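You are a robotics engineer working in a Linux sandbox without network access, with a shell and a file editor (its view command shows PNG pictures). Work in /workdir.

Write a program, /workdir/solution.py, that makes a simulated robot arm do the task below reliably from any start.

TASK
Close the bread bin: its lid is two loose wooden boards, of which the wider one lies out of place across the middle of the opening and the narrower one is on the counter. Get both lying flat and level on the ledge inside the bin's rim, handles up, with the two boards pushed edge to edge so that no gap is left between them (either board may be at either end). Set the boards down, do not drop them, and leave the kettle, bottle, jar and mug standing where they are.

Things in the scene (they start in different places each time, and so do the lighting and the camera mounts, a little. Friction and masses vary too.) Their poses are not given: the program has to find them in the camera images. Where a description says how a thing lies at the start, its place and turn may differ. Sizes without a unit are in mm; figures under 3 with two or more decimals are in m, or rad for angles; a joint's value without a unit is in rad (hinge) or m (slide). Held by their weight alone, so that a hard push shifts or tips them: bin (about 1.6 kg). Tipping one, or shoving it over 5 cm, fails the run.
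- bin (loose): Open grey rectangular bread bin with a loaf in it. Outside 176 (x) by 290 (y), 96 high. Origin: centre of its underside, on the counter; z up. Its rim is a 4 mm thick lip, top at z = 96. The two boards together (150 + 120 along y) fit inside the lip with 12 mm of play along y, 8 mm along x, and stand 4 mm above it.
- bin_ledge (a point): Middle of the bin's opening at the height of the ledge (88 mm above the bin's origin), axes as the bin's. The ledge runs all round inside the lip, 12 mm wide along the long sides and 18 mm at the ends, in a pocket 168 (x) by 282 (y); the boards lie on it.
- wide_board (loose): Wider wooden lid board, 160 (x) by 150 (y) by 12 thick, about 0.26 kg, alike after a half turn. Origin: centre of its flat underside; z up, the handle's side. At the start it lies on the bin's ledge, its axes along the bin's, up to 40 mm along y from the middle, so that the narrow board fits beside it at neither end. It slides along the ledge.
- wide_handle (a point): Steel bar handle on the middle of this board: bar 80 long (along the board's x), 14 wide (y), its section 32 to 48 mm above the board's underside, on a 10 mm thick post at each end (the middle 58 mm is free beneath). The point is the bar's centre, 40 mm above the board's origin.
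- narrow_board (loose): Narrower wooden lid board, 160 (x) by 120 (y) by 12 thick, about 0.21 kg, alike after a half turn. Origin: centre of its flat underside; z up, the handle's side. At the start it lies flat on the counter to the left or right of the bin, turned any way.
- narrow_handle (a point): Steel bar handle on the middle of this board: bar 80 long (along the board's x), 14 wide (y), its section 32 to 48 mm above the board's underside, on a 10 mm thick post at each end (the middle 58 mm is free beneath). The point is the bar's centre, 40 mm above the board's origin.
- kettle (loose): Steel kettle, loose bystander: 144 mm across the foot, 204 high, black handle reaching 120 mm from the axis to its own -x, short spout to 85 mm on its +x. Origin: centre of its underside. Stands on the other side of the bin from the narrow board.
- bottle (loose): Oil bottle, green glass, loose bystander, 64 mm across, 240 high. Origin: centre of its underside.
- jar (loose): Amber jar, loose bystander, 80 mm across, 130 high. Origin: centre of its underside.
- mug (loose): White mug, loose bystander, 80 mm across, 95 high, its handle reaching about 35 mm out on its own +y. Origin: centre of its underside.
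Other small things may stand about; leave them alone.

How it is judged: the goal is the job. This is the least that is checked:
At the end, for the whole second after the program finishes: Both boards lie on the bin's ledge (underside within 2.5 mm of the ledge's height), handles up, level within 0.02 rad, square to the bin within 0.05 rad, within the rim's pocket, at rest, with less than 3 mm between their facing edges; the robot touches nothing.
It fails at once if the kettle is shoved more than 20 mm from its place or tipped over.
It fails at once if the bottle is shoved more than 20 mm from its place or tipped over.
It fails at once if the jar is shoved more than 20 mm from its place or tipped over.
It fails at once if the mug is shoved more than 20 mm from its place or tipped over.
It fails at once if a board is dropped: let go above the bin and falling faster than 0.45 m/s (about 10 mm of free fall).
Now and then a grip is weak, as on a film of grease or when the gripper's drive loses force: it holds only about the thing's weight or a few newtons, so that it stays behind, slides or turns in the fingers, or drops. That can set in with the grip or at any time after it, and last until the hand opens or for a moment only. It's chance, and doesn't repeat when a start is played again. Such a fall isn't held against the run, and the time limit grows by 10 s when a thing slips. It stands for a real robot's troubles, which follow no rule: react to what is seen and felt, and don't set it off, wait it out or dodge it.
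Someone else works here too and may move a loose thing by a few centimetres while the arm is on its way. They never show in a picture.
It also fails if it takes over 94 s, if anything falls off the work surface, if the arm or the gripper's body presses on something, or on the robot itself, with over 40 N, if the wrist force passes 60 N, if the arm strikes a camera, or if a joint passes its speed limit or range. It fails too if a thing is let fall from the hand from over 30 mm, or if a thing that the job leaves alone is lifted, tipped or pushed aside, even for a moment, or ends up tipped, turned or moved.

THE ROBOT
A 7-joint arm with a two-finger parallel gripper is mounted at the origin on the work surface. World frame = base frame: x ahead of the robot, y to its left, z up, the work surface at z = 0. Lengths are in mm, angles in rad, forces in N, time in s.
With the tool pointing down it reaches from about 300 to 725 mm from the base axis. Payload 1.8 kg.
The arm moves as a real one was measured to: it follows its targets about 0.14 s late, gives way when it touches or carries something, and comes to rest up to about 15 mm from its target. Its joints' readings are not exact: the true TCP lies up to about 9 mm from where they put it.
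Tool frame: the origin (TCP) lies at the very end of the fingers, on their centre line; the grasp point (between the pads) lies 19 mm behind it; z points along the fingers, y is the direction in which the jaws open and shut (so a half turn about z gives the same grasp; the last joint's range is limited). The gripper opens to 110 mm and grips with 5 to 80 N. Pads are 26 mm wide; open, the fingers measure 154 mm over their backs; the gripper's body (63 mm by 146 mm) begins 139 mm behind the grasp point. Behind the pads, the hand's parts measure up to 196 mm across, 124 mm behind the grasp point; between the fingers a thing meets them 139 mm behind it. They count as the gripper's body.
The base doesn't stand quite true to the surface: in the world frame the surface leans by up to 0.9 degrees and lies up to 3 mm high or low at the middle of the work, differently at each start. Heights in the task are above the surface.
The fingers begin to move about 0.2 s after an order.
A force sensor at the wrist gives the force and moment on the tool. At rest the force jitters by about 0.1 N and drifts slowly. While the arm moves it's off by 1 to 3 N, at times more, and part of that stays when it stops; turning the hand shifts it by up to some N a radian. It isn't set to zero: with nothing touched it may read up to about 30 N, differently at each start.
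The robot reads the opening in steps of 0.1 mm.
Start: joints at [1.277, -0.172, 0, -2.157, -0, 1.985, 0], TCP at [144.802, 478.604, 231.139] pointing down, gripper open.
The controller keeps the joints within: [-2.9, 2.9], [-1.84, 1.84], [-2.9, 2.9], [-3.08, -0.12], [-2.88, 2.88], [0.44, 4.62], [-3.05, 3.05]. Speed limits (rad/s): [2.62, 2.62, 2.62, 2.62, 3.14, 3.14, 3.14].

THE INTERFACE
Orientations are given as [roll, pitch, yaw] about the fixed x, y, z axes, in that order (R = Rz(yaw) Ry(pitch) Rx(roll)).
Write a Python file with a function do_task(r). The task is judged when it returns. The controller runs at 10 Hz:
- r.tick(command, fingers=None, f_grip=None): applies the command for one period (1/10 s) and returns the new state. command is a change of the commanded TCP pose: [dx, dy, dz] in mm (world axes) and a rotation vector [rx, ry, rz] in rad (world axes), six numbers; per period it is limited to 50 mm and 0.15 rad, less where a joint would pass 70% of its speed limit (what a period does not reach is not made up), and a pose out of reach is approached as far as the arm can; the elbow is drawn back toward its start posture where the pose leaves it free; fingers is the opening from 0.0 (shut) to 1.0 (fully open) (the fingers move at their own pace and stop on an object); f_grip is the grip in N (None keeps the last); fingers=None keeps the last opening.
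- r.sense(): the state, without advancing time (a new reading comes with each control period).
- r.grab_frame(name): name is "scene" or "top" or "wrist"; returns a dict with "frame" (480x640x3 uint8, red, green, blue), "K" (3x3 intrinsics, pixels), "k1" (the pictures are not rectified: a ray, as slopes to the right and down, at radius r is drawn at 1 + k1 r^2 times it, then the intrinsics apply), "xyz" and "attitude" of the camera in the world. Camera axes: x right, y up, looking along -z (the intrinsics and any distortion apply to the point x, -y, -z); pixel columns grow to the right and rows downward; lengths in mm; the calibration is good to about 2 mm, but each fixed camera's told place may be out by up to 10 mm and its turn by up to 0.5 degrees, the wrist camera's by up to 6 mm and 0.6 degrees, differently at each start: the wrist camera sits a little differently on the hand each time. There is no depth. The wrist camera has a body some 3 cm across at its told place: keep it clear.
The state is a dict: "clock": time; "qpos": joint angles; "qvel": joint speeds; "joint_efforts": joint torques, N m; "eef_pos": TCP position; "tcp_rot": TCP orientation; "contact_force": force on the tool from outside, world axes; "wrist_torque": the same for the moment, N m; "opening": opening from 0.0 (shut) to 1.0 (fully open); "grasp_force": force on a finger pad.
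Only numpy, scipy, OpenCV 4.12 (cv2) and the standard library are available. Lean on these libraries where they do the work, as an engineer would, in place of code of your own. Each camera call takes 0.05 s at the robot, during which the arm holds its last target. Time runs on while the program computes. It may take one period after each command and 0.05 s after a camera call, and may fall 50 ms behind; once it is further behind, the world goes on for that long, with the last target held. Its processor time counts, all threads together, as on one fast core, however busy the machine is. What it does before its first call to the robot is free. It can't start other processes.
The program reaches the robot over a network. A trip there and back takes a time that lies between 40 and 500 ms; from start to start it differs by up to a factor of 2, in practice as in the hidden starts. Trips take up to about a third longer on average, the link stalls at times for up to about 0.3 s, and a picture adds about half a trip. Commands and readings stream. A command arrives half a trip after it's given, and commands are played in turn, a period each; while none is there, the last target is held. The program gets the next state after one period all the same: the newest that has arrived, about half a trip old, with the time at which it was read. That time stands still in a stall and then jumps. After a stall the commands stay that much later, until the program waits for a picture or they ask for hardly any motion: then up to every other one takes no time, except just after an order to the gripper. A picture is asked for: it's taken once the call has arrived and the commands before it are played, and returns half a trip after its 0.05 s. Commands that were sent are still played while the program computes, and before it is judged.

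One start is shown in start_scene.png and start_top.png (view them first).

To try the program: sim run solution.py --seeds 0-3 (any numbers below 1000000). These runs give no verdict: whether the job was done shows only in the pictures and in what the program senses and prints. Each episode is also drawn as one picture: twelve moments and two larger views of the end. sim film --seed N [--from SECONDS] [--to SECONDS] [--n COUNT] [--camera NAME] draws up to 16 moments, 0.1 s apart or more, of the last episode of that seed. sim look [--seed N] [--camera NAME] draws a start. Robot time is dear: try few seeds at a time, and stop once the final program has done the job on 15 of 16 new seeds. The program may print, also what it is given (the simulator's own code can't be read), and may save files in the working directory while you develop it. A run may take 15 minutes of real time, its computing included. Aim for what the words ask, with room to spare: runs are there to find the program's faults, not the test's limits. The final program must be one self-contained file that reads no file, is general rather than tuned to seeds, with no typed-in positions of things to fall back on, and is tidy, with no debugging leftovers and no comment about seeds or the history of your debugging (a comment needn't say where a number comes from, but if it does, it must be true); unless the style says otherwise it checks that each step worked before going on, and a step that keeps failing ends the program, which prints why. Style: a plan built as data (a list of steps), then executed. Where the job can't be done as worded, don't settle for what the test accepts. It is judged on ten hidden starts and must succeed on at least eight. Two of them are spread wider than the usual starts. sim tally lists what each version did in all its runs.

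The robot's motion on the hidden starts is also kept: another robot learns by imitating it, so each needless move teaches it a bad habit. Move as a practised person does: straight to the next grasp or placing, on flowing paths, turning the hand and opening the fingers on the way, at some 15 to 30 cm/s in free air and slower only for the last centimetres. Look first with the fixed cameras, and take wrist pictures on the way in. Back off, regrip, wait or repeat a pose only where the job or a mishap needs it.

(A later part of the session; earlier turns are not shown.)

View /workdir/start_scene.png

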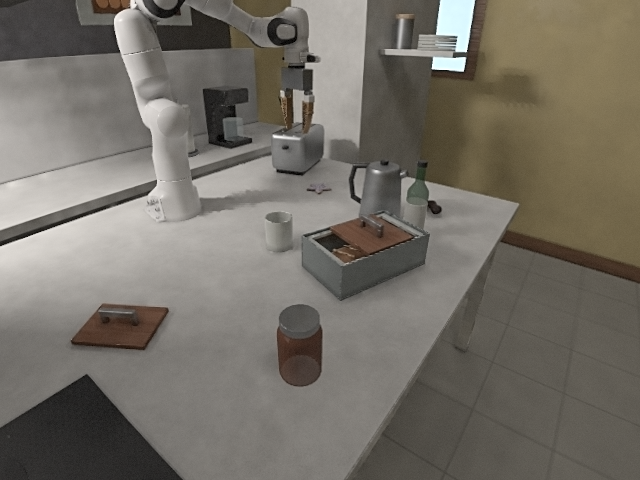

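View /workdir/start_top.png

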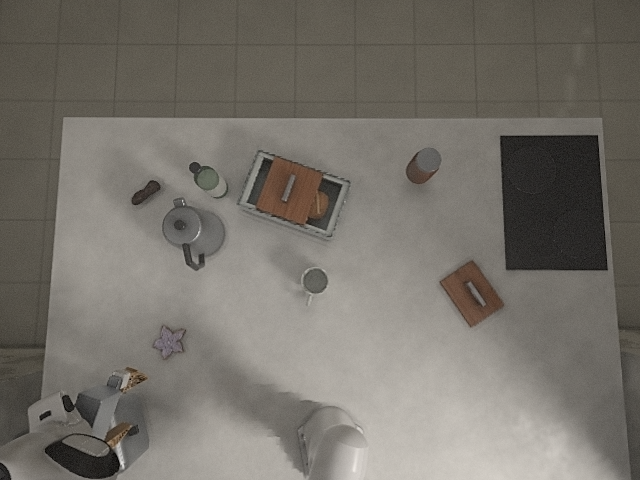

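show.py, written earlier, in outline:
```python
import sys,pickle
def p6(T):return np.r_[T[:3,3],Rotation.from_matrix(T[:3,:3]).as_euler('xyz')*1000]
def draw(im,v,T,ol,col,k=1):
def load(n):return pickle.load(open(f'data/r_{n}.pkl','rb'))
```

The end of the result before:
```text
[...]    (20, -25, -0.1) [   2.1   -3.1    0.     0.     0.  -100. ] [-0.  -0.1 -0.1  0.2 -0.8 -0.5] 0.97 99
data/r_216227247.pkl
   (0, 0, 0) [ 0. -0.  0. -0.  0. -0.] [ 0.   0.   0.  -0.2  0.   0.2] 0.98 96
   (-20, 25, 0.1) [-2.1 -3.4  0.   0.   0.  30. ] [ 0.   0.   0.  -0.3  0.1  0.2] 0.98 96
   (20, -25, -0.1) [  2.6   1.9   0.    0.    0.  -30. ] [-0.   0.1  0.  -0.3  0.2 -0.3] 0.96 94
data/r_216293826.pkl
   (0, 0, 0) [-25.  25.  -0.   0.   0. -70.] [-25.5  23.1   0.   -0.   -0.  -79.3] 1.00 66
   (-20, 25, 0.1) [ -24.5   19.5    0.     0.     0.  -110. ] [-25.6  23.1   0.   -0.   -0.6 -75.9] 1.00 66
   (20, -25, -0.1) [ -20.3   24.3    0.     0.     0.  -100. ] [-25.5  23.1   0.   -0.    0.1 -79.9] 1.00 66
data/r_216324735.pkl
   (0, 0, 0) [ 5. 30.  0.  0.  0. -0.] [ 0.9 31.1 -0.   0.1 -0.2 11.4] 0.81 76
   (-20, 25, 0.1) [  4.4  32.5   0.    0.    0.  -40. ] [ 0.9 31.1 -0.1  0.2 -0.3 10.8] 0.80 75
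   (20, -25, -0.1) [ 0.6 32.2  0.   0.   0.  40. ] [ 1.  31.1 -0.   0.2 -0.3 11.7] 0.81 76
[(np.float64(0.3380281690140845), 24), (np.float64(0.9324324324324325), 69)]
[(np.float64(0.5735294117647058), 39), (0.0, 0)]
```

```bash
cd /workdir; for k in c d; do n=$(grep -n '^_[gp]=Job' inj_$k.py | cut -d: -f1); tail -n +$n inj_$k.py > t.txt; cat dev.py t.txt > inj_$k.py; done; sim run inj_c.py --seeds 13;  sim run inj_d.py --seeds 14
```

```bash
cd /workdir; cat head.py; sed -n '1,125p' job.py; awk 'length>100{print FILENAME": "FNR}' solution.py
```

```text
seed 13: ran (25.22 s, 0.47 s of it while the program computed)
  peaks (forces smoothed over 0.04 s; joint_speed as a share of its limit): {'wrist_N': 3.53, 'joint_speed': 0.31}; upsets: ['narrow_board was moved 32 mm at 9.9 s']
  printed:
    0.0 survey the cou L [ 709.2   21.1   88.1   -0.    -0.1 -168.5] W [ -1.8  35.9   0.  -11.1] N [-127.6  305.1  -88.     0.1   -0.1 1522. ]
    5.2 to wide board  L [ 704.9   19.2   95.4    3.8   -3.9 -161.4] W [-0.9 35.5 -0.4 -8.6] N [-121.9  308.3  -96.     3.7    3.9 1514.9]
    8.2 check the room L [ 705.2   19.4   94.2    3.3   -9.7 -160. ] W [ -3.9 -67.5   0.1  -2.3] N [-122.3  308.2  -94.     9.5    3.8 1513.5]
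    11.5 to narrow boar L [ 705.2   19.4   94.2    3.3   -9.7 -160. ] W [ -3.9 -67.5   0.1  -2.3] N [-139.9  275.9  -87.2    8.5   -6.3 1517.3]
    16.9 aim at the fre L [ 705.5   20.3   94.2    3.3   -9.8 -159.3] W [ -3.9 -67.5   0.1  -2.3] N [ 17.4  46.3  42.8 -12.    1.8  55.8]
    16.9 s, aim at the free end: the bin has been moved
    18.1 aim at the fre L [ 705.6   20.    94.1    3.4   -9.9 -158.6] W [ -3.9 -67.5   0.1  -2.3] N [ 5.6 79.8 43.2 18.5  1.5 -8.6]
    20.4 set it down    L [ 705.6   20.    94.1    3.4   -9.9 -158.6] W [ -3.9 -67.5   0.1  -2.3] N [-2.3 75.8 -0.7 11.7  3.5 -5.9]
    23.7 inspect the li L [ 706.    19.7   94.1    3.5  -10.2 -159.2] W [ -3.9 -67.5   0.1  -2.3] N [ 0.8 67.4  1.6  0.9  9.7 -5.1]
       gaps [-0.3  0.1]
    The bread bin is closed after 23.7 s.
    data/r_216449308.pkl
seed 13 drawn, picture: /workdir/pics/film_26_13.png
1 run
seed 14: ran (46.26 s, 0.66 s of it while the program computed)
  peaks (forces smoothed over 0.04 s; joint_speed as a share of its limit): {'wrist_N': 5.35, 'joint_speed': 0.25}
  printed:
    0.0 survey the cou L [563.4 -79.6  88.1   0.2   0.1 257.1] W [0.8 4.  0.1 7.6] N [  30.   506.9  -88.3   -0.2   -0.2 -475.3]
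    4.9 to wide board  L [570.5 -85.1  96.   -3.6  -5.7 255.3] W [ 1.2  3.7 -0.1  5.1] N [  23.1  514.4  -94.4    0.6    6.7 -473.5]
    7.2 check the room L [570.7 -85.7  96.3  -2.5 -12.6 261.8] W [  0.5 -66.    0.   -0. ] N [  25.7  514.8  -95.4   -3.6   12.3 -480. ]
    10.7 to narrow boar L [570.7 -85.7  96.3  -2.5 -12.6 261.8] W [  0.5 -66.    0.   -0. ] N [  33.4  512.1  -92.4   -0.3    4.8 -480.7]
    15.9 aim at the fre L [570.7 -85.7  96.3  -2.5 -12.6 261.8] W [  1.4 -35.1  -0.1   4.2] N [-5.4 74.7 45.  -0.7  5.   4.2]
    15.9 s, aim at the free end: the wide board leaves only 101 mm
    27.6 to wide board  L [570.8 -85.7  96.7  -3.8 -12.  257. ] W [  1.3 -36.   -0.2  12.6] N [  30.9  512.4  -92.2    1.2    4.9 -475.9]
    30.2 check the room L [570.6 -85.6  96.   -3.1 -12.4 261.2] W [  0.7 -66.7   0.1  -5.3] N [  33.2  512.1  -91.8    0.3    4.9 -480.1]
    33.7 to narrow boar L [570.6 -85.6  96.   -3.1 -12.4 261.2] W [  0.7 -66.7   0.1  -5.3] N [  30.6  511.   -91.9    2.3    3.1 -483. ]
    38.7 aim at the fre L [571.2 -83.8  96.   -3.1 -13.2 258.4] W [  0.7 -66.7   0.1  -5.3] N [-6.4 73.3 45.   0.   2.9  3.7]
    41.6 set it down    L [571.2 -83.8  96.   -3.1 -13.2 258.4] W [  0.7 -66.7   0.1  -5.3] N [ 1.6 74.8 -1.8  0.2 -4.1  2.3]
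    44.7 inspect the li L [571.7 -83.6  96.   -3.1 -13.7 258.1] W [  0.7 -66.7   0.1  -5.3] N [-0.3 67.8  0.3 -1.7  2.4  0.1]
       gaps [-0.9 -0. ]
    The bread bin is closed after 44.7 s.
    data/r_216509096.pkl
seed 14 drawn, picture: /workdir/pics/film_27_14.png
1 run
```

```text
"""Close the bread bin: slide the wide board to one end, lay the narrow one beside it, push them together.

Lengths are in mm, angles in rad, forces in N and times in s.
"""
from collections import Counter, deque
from dataclasses import dataclass
from typing import Callable, NamedTuple

import cv2
import numpy as np
from scipy.ndimage import maximum_filter1d
from scipy.optimize import least_squares
from scipy.spatial.transform import Rotation

# The things.
BOARD_LENGTH, BOARD_THICKNESS = 160, 12
WIDTH = {"wide": 150, "narrow": 120}
BAR_HALF, BAR_TOP = np.array([40, 7]), 48
LEDGE_HEIGHT, LEDGE_THICKNESS, LIP_HEIGHT = 88, 8, 8
POCKET_HALF, OPENING_HALF = np.array([84, 141]), np.array([72, 123])
BOTTLE_RADIUS, BOTTLE_SHOULDER, BOTTLE_HEIGHT = 32, 145, 240
JAR_HEIGHT = 130

# The robot. LINKS are modified Denavit-Hartenberg rows (a, d, alpha).
PERIOD, FULL_OPENING, TOOL_LENGTH = 0.1, 110, 241
WORKSPACE_MIDDLE, WORKSPACE_HALF = (500, 0), (340, 640)          # where things are sought
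QUARTER = np.pi / 2
LINKS = [(0, 333, 0), (0, 0, -QUARTER), (0, 316, QUARTER), (82.5, 0, QUARTER),
         (-82.5, 384, -QUARTER), (0, 0, QUARTER), (88, 0, QUARTER)]
JOINT_STIFFNESS = [40, 30, 50, 25, 35, 25, 10]                   # N m / rad
FLANGE_STIFFNESS = [750, 750, 750, 15, 15, 15]                   # N / m, N m / rad
JOINT_FRICTION = np.array([0.8, 1.0, 0.5, 1.0, 0.5, 0.3, 0.3])   # N m, the share made up for
FRICTION_TURN = 0.001      # joint travel over which friction changes sides

# Tracking.
LAG_TICKS = 6
TRIM_GAIN, TRIM_SPEED = 0.1, 120
TRIM_LIMIT = np.array([20, 20, 20, 0.05, 0.05, 0.05])
LEVER = np.array([1, 1, 1, 200, 200, 200])   # weighs turns against shifts
TO_MM = np.array([1000, 1000, 1000, 1, 1, 1])
CRUISE, ACCEL = 260, 500

# The hand as the wrist camera sees it; y counts outward from a pad's face.
FINGER_EDGES = [((-11.6, 0.6, 0), (11.6, 0.6, 0), (0, 0, 1)),          # two ends, outward
                ((-12.6, 0.6, -2), (-12.2, 0.6, -90), (-1, 0, 0)),
                ((12.6, 2.6, -2), (13.5, 26, -60), (1, 1, 0))]
FINGER_SECTIONS = [[(1, 14, 4), (-60, 15, 28), (-128, 15, 34)],        # z, half width, back
                   [(-122, 15, 30), (-160, 22, 48)]]
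BODY_ROW = 400             # the gripper's body fills the picture below this row

# How far a pose may be from its guess: x, y, z and the turns about them.
FROM_ABOVE = (20, 20, 1, 0.003, 0.003, 0.1)
LYING = (30, 30, 10, 0.015, 0.015, 0.2)
IN_PLANE = (8, 8, 0.5, 0.003, 0.003, 0.04)
ON_LEDGE = (8, 8, 1.5, 0.015, 0.015, 0.04)
IN_HAND = (10, 1, 5, 0.01, 0.02, 0.02)
SLIPPED = (20, 1, 15, 0.01, 0.2, 0.02)
ANY_WAY = (30, 30, 30, 0.3, 0.3, 0.3)
WIDE_SEARCH = (16, 10, 6, 4, 3)   # pixels searched for edges, round by round
SEEN = 0.6                 # support from which a fit is believed

# The moves. Heights are those of the fingertips above a board's underside.
HOVER, GRIP_HEIGHT, LOOK_HEIGHT = 80, 21, 110
AIM_HEIGHT = 45            # of the carried board over the ledge, for the last picture
CARRY_HEIGHT = JAR_HEIGHT + 20
BOTTLE_CLEARANCE, FINGERS_HALF = 45, (20, 55)
STRADDLE, LOOSE, GRIP_FORCE = 56, 30, 40
PUSH_FORCE, TOUCH_FORCE, BUMP_FORCE = 2.0, 3.0, 9.0
CREEP = 14                 # speed at which a contact is felt for
MAX_GAP, MAX_TRIES = 2.0, 4

UP = np.array([0.0, 0.0, 1.0])
HALF_TURN = np.arange(-18, 18) * np.pi / 36   # the turns in which a board is sought
FLIP = np.diag([1.0, -1.0, -1.0, 1.0])   # half turn about x


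# ---------------------------------------------------------------- the steps

class Fault(Exception):
    """A step did not work."""


class Lost(Fault):
    """The narrow board is not where it should be."""


class NoRoom(Fault):
    """The wide board leaves too little room for the narrow one."""


class Unseated(Fault):
    """The narrow board does not lie on the ledge."""


def tool_over(board, height):
    return board @ pose(UP * height) @ FLIP


class Job:
    """What is known of the scene, and the actions that the plan is made of."""

    def __init__(self, robot):
        self.robot, self.arm = robot, Arm(robot)
        self.boards = {}
        self.ledge = self.bottle = self.mount = self.mount_fix = None
        self.end = None          # sign of the ledge's y at the narrow board's end
        self.held = None         # the narrow board in the tool's frame
        self.taken_from = None

    # -- looking

    def survey(self):
        """Find both boards, the bin and the bottle in the top camera's picture."""
        view = View(self.robot.grab_frame("top"))
        self.boards = {}
        for name, height in (("wide", LEDGE_HEIGHT), ("narrow", 0)):
            guess = match_board(view, name, pose((*WORKSPACE_MIDDLE, height)), WORKSPACE_HALF,
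                                HALF_TURN, self.boards.items())
            fit = fit_board(view, name, guess, FROM_ABOVE, reaches=(4, 3))
            if fit.support < 0.5:
                raise Fault(f"the {name} board is not seen from above")
            self.boards[name] = fit.pose
        self.ledge = best_of(ledge_fits(view, self.boards["wide"])).pose
        self.bottle = find_bottle(view, self.ledge)
        self.end = np.sign(self.on_ledge("narrow")[1, 3])

    def calibrate(self):
        """Learn from the open fingers in its picture how the wrist camera really sits."""
        view, tool = View(self.robot.grab_frame("wrist")), self.arm.tool
        fit = fit_outline(view, view.tan, 3, finger_outline(self.arm.opening), tool,
                          (5, 5, 5, 0.005, 0.005, 0.008), view.hand, WIDE_SEARCH)
        if fit.support < SEEN:
            raise Fault("the fingers are not seen in the wrist picture")
        self.mount = np.linalg.solve(tool, view.told)
        self.mount_fix = np.linalg.solve(self.mount, np.linalg.solve(fit.pose, view.told))

    def look(self):
        """A wrist picture, and the tool's pose when it was taken."""
        view = View(self.robot.grab_frame("wrist"), self.mount_fix)
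        self.arm.refresh()
        tool = view.told @ np.linalg.inv(self.mount)
        view.mark_hand(tool, self.arm.opening)
        return view, tool

    def locate(self, view, name, doubt=LYING, others=()):
        fit = best_of(nearby_board_fits(view, name, self.boards[name], doubt, others))
        if fit.support < SEEN:
            raise (Lost if name == "narrow" else Fault)(f"the {name} board is not where it was")
        self.boards[name] = fit.pose

    def locate_wide(self, view, doubt, others=()):
        """Update the wide board; returns the ledge's pose if it has kept with the board."""
        on_ledge = self.on_ledge("wide")
        self.locate(view, "wide", doubt, others)
        return self.boards["wide"] @ np.linalg.inv(on_ledge)

    def locate_bin(self, view):
        expected = self.locate_wide(view, LYING)
        fit = best_of(ledge_fits(view, self.boards["wide"], expected), 0.78)
        if fit.support < SEEN:
            raise Fault("the bin's ledge is not seen")
        self.ledge = fit.pose

    def locate_held(self):
        """Take a picture and update how the narrow board sits in the hand."""
        view, tool = self.look()
        self.check_hold()
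        fit = best_of(held_board_fits(view, tool, self.held, self.end), 0.88)
        if fit.support < SEEN:
            raise Fault("the board is not seen in the hand")
        self.held, self.boards["narrow"] = np.linalg.solve(tool, fit.pose), fit.pose
        return view

    # -- what is known

    def on_ledge(self, name):
        return np.linalg.solve(self.ledge, self.boards[name])

    def counter_height(self):
        return self.ledge[2, 3] - LEDGE_HEIGHT

    def room(self):
        """Length of the pocket that the wide board leaves free."""
        return POCKET_HALF[1] - self.end * self.on_ledge("wide")[1, 3] - WIDTH["wide"] / 2

    def slot(self):
        """The middle of that free length."""
        return self.ledge @ pose((0, self.end * (POCKET_HALF[1] - self.room() / 2), 0))

    def gaps(self):
        """Distance of the narrow board's two inner corners from the wide board's edge."""
        between = np.linalg.solve(self.boards["wide"], self.boards["narrow"])
        corners = place_points(between, box(half_size("narrow"), 0, 0)[:4])
        return np.sort(self.end * corners[:, 1])[:2] - WIDTH["wide"] / 2

    def seated(self):
        """Whether the narrow board lies in the pocket, level and beside the wide one."""
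        board = self.on_ledge("narrow")
        corners = place_points(board, box(half_size("narrow"), 0, 0))
        return ((np.abs(corners[:, :2]) < POCKET_HALF + 2.5).all() and self.gaps().min() > -3
                and corners[:, 2].max() < LIP_HEIGHT - 2)
solution.py: 1
solution.py: 544
```

```bash
cd /workdir; python3 show.py log 216509096 37.3 45 | cut -c1-125; cat > t9.py <<'E'
from show import *
import glob
for f in sorted(glob.glob('data/r_*')):
    L,F=pickle.load(open(f,'rb'));q=F[0];a=q['after'];v=View(q['shot']);r=[]
    for n,T in a['boards'].items():
        im,_=v.rectify(v.red/(v.grey+10),T@pose((0,0,12)),(70,50),4);r+=list(np.percentile(im,[25,50]))
    m=np.zeros_like(v.hand);v.cover(m,a['ledge'],box(POCKET_HALF+6,-88,8))
    g,P=v.rectify(v.green/(v.grey+30)*(1-m),pose((*a['ledge'][:2,3],145)),(300,450),4);s=cv2.GaussianBlur(g,(0,0),4)-cv2.GaussianBlur(g,(0,0),12)
    far=np.linalg.norm(P[...,:2]-a['bottle'],axis=2)>70
    W=best_of([fit_board(v,'wide',a['boards']['wide'],FROM_ABOVE,reaches=(4,3))])
    print(f[7:],np.array(r)*100,'bottle %.3f next %.3f'%(s.max(),s[far].max()),'wide %.2f'%W.support,'bottle-narrow %.0f'%np.linalg.norm(a['bottle']-a['boards']['narrow'][:2,3]))
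E
python3 t9.py
```

```text
37.4 carry it [528.6 115.4 179.8] e [ -2.3  84.5  -3.5  -8.4  11.2 -98.4] trim [-2.7  1.4  5.4] F [ 0.6 -0.1 -1.6] 11.7 40
37.4 carry it [533.5  90.5 179.8] e [  -0.9   86.6   -3.    -7.1   11.5 -100.8] trim [-2.8  1.4  5.5] F [-0.1  1.6 -1.3] 11.7
37.6 carry it [538.5  65.6 179.8] e [  0.5  82.2  -2.5  -5.3  11.2 -96.3] trim [-2.9  1.4  5.6] F [ 0.3 -0.5 -0.2] 11.7 40
37.7 carry it [543.4  40.7 179.3] e [  2.1  82.   -1.7  -3.9  10.6 -96.3] trim [-2.9  1.4  5.6] F [-0.6  1.6 -1.2] 11.7 40
37.8 carry it [547.6  19.3 177.5] e [  3.5  80.4   0.2  -3.1   9.2 -94.5] trim [-3.   1.4  5.7] F [ 0.4 -0.3 -2.2] 11.7 40
37.8 carry it [550.8   2.9 174.4] e [  5.   82.1   3.3  -2.9   8.1 -96.4] trim [-3.   1.4  5.8] F [-0.8 -0.3 -0.6] 11.7 40
38.0 carry it [553.   -7.9 169.6] e [  3.   55.2   8.3  -3.7   4.5 -66.4] trim [-3.   1.4  5.8] F [ 2.4 -1.9 -1. ] 11.7 40
38.1 carry it [553.8 -12.  163.8] e [  0.1  36.   14.3  -4.6   1.9 -46.2] trim [-3.   1.4  5.9] F [ 0.8 -1.1 -2. ] 11.7 40
38.2 aim at t [553.9 -12.7 162.2] e [ -3.3  17.9  15.6  -5.9  -0.4 -27.2] trim [-2.9  1.4  5.9] F [ 0.3 -0.7  0.9] 11.7 40
38.3 aim at t [553.9 -12.7 162.2] e [ -5.6   5.3  13.1  -6.1  -0.7 -13.5] trim [-2.5  1.6  5.7] F [-0.5 -1.3 -0.9] 11.7 40
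38.8 set it d [553.9 -12.7 162.2] e [-5.1  2.5 -1.5  0.4  7.8  4. ] trim [-1.9  1.5  5.8] F [-0.2 -0.  -1.5] 11.7 40
38.9 set it d [554.3 -12.3 157.3] e [-5.5  1.9  3.5  0.4  7.3  4.2] trim [-1.4  1.4  5.9] F [-0.2  0.2 -1.5] 11.7 40
39.0 set it d [554.6 -11.8 150.3] e [-5.9  1.2 10.5  0.4  6.7  4.7] trim [-0.8  1.3  5.9] F [-0.4 -0.5 -1.8] 11.7 40
39.1 set it d [554.9 -11.5 143.3] e [-5.6  0.8 17.5  0.3  4.7  5.3] trim [-0.3  1.3  5.9] F [-0.4 -0.2 -1.2] 11.7 40
39.2 set it d [555.  -11.3 136.3] e [-3.8  0.6 23.3 -0.1 -1.2  5.9] trim [0.2 1.3 5.9] F [ 0.   0.2 -0.9] 11.7 40
39.3 set it d [555.  -11.3 132. ] e [-2.6  0.9 24.3 -0.3 -4.5  6. ] trim [0.4 1.2 5.9] F [ 0.1  0.4 -0.6] 11.7 40
39.4 set it d [555.  -11.3 132. ] e [-1.8  1.3 17.  -0.4 -5.2  5.3] trim [0.7 1.1 5.9] F [-0.2  0.1 -1.9] 11.7 40
39.5 set it d [555.  -11.3 132. ] e [-1.5  1.4 11.1 -0.4 -4.3  4.6] trim [0.9 1.  5.9] F [ 0.3 -0.  -0.7] 11.7 40
39.6 set it d [555.  -11.3 132. ] e [-1.6  1.2  2.  -0.5  0.1  3.5] trim [1.  0.9 5.9] F [ 0.3 -0.6 -1.6] 11.7 40
39.7 set it d [555.  -11.3 132. ] e [-2.2  1.  -1.  -0.2  3.9  3.1] trim [1.2 0.8 5.9] F [ 0.3 -0.2 -1.7] 11.7 40
39.8 set it d [555.  -11.3 132. ] e [-2.7  0.9 -2.1  0.4  5.8  2.6] trim [1.5 0.8 6. ] F [-0.  -0.1 -1.8] 11.7 40
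39.9 set it d [555.  -11.3 132. ] e [-2.3  0.5 -1.7  0.5  4.9  2. ] trim [1.7 0.7 6.2] F [-0.1  0.6 -1.8] 11.7 40
40.0 set it d [555.  -11.3 132. ] e [-1.8  0.3 -1.3  0.6  3.9  1.7] trim [2.  0.7 6.4] F [ 0.2  0.3 -1.4] 11.7 40
40.1 set it d [555.  -11.3 132. ] e [-1.5  0.1 -1.   0.7  3.   1.4] trim [2.2 0.8 6.5] F [-0.3  0.  -1.7] 11.7 40
40.2 set it d [555.  -11.3 132. ] e [-1.3  0.  -0.8  1.   2.6  1.2] trim [2.3 0.8 6.5] F [-0.3 -0.1 -1.4] 11.7 40
40.3 set it d [555.  -11.3 128.5] e [-1.1 -0.   2.8  1.3  2.2  1.1] trim [2.4 0.8 6.5] F [-0.2  0.2 -1.5] 11.7 40
40.4 set it d [555.  -11.3 125. ] e [-0.8 -0.   6.4  1.4  1.9  1.1] trim [2.5 0.8 6.5] F [-0.3  0.3 -1.7] 11.7 40
40.5 set it d [555.  -11.3 121.5] e [-0.7 -0.   9.9  1.6  1.7  1.1] trim [2.6 0.9 6.5] F [-0.1  0.3 -1.4] 11.7 40
40.6 set it d [555.  -11.3 118. ] e [ 0.3 -0.1 13.2  1.2 -0.9  1.2] trim [2.7 0.9 6.5] F [-0.3  0.3 -1.1] 11.7 40
40.7 set it d [555.  -11.3 117. ] e [ 1.3 -0.3 12.5  0.1 -4.4  1.5] trim [2.7 0.9 6.5] F [-0.1 -0.3 -1.4] 11.7 40
40.8 set it d [555.  -11.3 115.6] e [ 1.5 -0.3 11.3 -0.3 -5.3  1.7] trim [2.6 0.9 6.5] F [-0.8 -0.2 -2.1] 11.7 40
40.9 set it d [555.  -11.3 114.2] e [ 1.4 -0.3  8.3 -0.7 -4.8  1.9] trim [2.5 0.9 6.5] F [ 0.1 -0.1 -1.4] 11.7 40
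41.0 set it d [555.  -11.3 112.8] e [ 1.2 -0.2  6.2 -0.7 -3.5  2. ] trim [2.3 0.9 6.5] F [-0.1  0.2 -1.3] 11.7 40
41.1 set it d [555.  -11.3 111.4] e [ 1.2 -0.2  6.2 -0.6 -3.   2.1] trim [2.2 0.9 6.5] F [-0.4  0.2 -1.8] 11.7 40
41.2 set it d [555.  -11.3 110. ] e [ 1.4 -0.1  5.9 -0.5 -2.9  2.2] trim [2.1 0.9 6.5] F [-0.1  0.1 -1.7] 11.7 40
41.3 set it d [555.  -11.3 108.6] e [ 1.5 -0.   6.9 -0.3 -3.1  2.3] trim [2.  0.8 6.5] F [-0.4  0.  -0.3] 11.7 40
41.4 set it d [555.  -11.3 107.2] e [ 1.6 -0.1  8.3 -0.1 -3.3  2.2] trim [1.9 0.8 6.5] F [-0.5  0.3  0.1] 11.7 40
41.5 set it d [555.  -11.3 105.8] e [ 1.6 -0.   9.6  0.1 -3.6  2.2] trim [1.7 0.8 6.5] F [-0.4  0.7  0.8] 11.7 40
41.6 set it d [555.  -11.3 104.4] e [ 1.7  0.1 10.8  0.2 -4.1  2.3] trim [1.6 0.7 6.5] F [-0.8  0.3  1.8] 11.7 40
41.7 let go   [555.  -11.3 103. ] e [ 1.8  0.1 11.9  0.4 -4.7  2.3] trim [1.6 0.7 6.5] F [-1.1  0.6  3. ] 11.7 40
41.8 let go   [555.  -11.3 115.1] e [ 1.7  0.1 -0.2  0.5 -5.2  2.2] trim [1.6 0.7 6.5] F [-1.3  0.5  4.2] 11.7 40
41.9 let go   [555.  -11.3 115.1] e [ 1.8  0.1 -0.3  0.6 -5.4  2.2] trim [1.6 0.7 6.5] F [-1.5  0.4  4.6] 11.7 40
42.0 let go   [555.  -11.3 115.1] e [ 1.9  0.1 -0.2  0.8 -5.7  2. ] trim [1.6 0.7 6.5] F [-0.7  0.2  2. ] 11.7 40
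42.1 let go   [555.  -11.3 115.1] e [ 1.6  0.   0.3  1.4 -4.1  1.6] trim [1.6 0.7 6.5] F [-0.1 -0.1 -0.9] 11.7 40
42.2 let go   [555.  -11.3 115.1] e [ 1.1  0.1  0.5  2.  -2.3  1.4] trim [1.6 0.7 6.5] F [-0.2 -0.   0.1] 23.2 0
42.3 push it  [555.  -11.3 115.1] e [ 1.3  0.1  1.1  2.4 -2.1  1.2] trim [1.5 0.7 6.5] F [0.1 0.2 0.1] 29.7 0
42.4 push it  [555.2 -16.2 115.7] e [ 2.6  5.   0.6  2.4 -4.   0.7] trim [1.4 0.7 6.4] F [0.1 0.2 0.2] 29.9 0
42.5 push it  [555.4 -23.7 116.6] e [ 4.3 12.4 -0.2  2.5 -6.9 -0.1] trim [1.2 0.6 6.3] F [-0.1  0.   0.1] 30.0 0
42.6 push it  [555.5 -25.5 116.8] e [ 4.5 13.9 -0.4  2.9 -7.1 -0.8] trim [1.2 0.6 6.3] F [-0.3  0.4  0.1] 30.0 0
42.7 push it  [555.9 -26.8 116.8] e [ 4.  14.3 -0.1  3.2 -6.  -2.6] trim [1.2 0.6 6.3] F [-0.3  0.2  0. ] 30.0 0
42.8 push it  [556.2 -28.2 116.8] e [ 2.5 11.4  0.8  3.8 -3.7 -4.3] trim [1.2 0.6 6.3] F [ 0.2 -0.3 -0.3] 30.0 0
42.9 push it  [556.6 -29.5 116.8] e [ 1.2  7.7  1.9  4.  -2.8 -5.8] trim [1.2 0.6 6.3] F [-0.2 -0.9 -0.9] 30.0 0
43.0 push it  [556.9 -30.9 116.8] e [ 0.3  5.5  2.5  4.  -2.5 -6.9] trim [1.2 0.6 6.3] F [-0.7  0.3 -0.5] 30.0 0
43.1 push it  [557.3 -32.3 116.9] e [ 0.1  6.1  2.5  4.  -2.4 -7. ] trim [1.2 0.6 6.3] F [ 0.5  2.  -0.1] 30.0 1
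43.2 push it  [555.6 -26.1 116.8] e [ 0.2 -0.1  2.7  4.2 -2.3 -6.2] trim [1.2 0.6 6.3] F [-0.1  0.8 -0.4] 30.0 0
43.3 push it  [553.8 -19.2 116.8] e [ 0.1 -7.3  2.7  4.5 -2.1 -5.5] trim [1.2 0.6 6.3] F [ 0.2  1.5 -0.7] 30.0 1
43.4 withdraw [553.5 -17.7 116.8] e [ 0.2 -8.5  2.7  4.7 -2.1 -4.8] trim [1.2 0.6 6. ] F [-0.2 -0.1 -0.4] 30.0 0
43.5 withdraw [553.5 -17.7 123.3] e [ 1.1 -7.1 -3.7  4.6 -3.5 -2.6] trim [1.2 0.6 5.7] F [ 0.1 -0.3  0.2] 30.0 0
43.6 withdraw [553.5 -17.7 134.8] e [  2.6  -2.9 -15.2   5.   -4.8  -1.4] trim [1.1 0.6 5.5] F [ 0.7 -0.1  0. ] 50.0 0
43.7 withdraw [553.5 -17.7 151.3] e [  3.4   0.6 -31.8   5.7  -5.1  -0.4] trim [0.9 0.5 5.3] F [-0.2  0.4 -0.4] 55.0 0
43.8 withdraw [553.5 -17.7 172.3] e [  2.7   3.5 -51.5   7.5  -1.1   1. ] trim [0.7 0.4 5.3] F [ 0.   0.3 -1.4] 55.9 0
43.9 withdraw [553.5 -17.7 188.3] e [  1.9   4.2 -62.1   9.4   3.5   1.5] trim [0.5 0.2 5.3] F [-0.2  0.1 -2.1] 56.0 0
44.0 withdraw [553.5 -17.7 199.4] e [  1.9   4.5 -62.1  11.    6.2   1.9] trim [0.5 0.  5.3] F [-1.5  0.3 -2. ] 56.0 0
44.1 withdraw [553.5 -17.7 205.4] e [  2.6   4.5 -46.7  11.8   6.8   2.5] trim [ 0.4 -0.2  5.3] F [ 0.7 -0.5 -1.3] 56.0 0
44.2 withdraw [553.5 -17.7 206. ] e [  3.3   4.3 -26.7  11.    3.2   2.8] trim [ 0.3 -0.5  5.3] F [-1.6  0.6  0.8] 56.0 0
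44.3 withdraw [553.5 -17.7 206. ] e [  3.5   4.2 -14.7  10.1  -0.    2.9] trim [ 0.1 -1.   5.3] F [-1.6  0.7  1.9] 56.0 0
215554099.pkl [29.5 30.9 30.2 31.5] bottle 0.092 next 0.008 wide 0.83 bottle-narrow 193
215555371.pkl [30.1 31.9 29.9 31.6] bottle 0.036 next 0.009 wide 0.72 bottle-narrow 157
215785460.pkl [28.  29.3 25.9 27. ] bottle 0.038 next 0.015 wide 0.75 bottle-narrow 241
215785501.pkl [25.5 27.2 19.8 21.3] bottle 0.033 next 0.007 wide 0.74 bottle-narrow 681
215788175.pkl [25.6 27.7 25.7 26.9] bottle 0.079 next 0.012 wide 0.80 bottle-narrow 248
215790591.pkl [29.6 31.9 24.9 26.9] bottle 0.032 next 0.009 wide 0.87 bottle-narrow 253
215813866.pkl [23.2 24.6 20.2 21.9] bottle 0.037 next 0.007 wide 0.59 bottle-narrow 223
215822278.pkl [28.3 29.8 28.2 30.1] bottle 0.034 next 0.015 wide 0.87 bottle-narrow 618
216029549.pkl [27.6 29.2 24.1 25.6] bottle 0.031 next 0.013 wide 0.80 bottle-narrow 265
216071419.pkl [26.2 27.4 22.5 23.7] bottle 0.040 next 0.013 wide 0.77 bottle-narrow 768
216105335.pkl [25.2 26.7 23.6 26.1] bottle 0.031 next 0.011 wide 0.75 bottle-narrow 665
216227247.pkl [29.4 31.3 32.  33.7] bottle 0.061 next 0.018 wide 0.86 bottle-narrow 290
216260720.pkl [31.2 33.1 31.1 33. ] bottle 0.069 next 0.010 wide 0.93 bottle-narrow 158
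216293826.pkl [23.8 25.7 22.3 24. ] bottle 0.045 next 0.013 wide 0.87 bottle-narrow 160
216324735.pkl [26.4 27.7 27.  28.5] bottle 0.048 next 0.045 wide 0.67 bottle-narrow 732
216449308.pkl [23.8 25.7 22.3 24. ] bottle 0.045 next 0.013 wide 0.87 bottle-narrow 160
216509096.pkl [26.4 27.6 27.  28.5] bottle 0.048 next 0.045 wide 0.67 bottle-narrow 732
```

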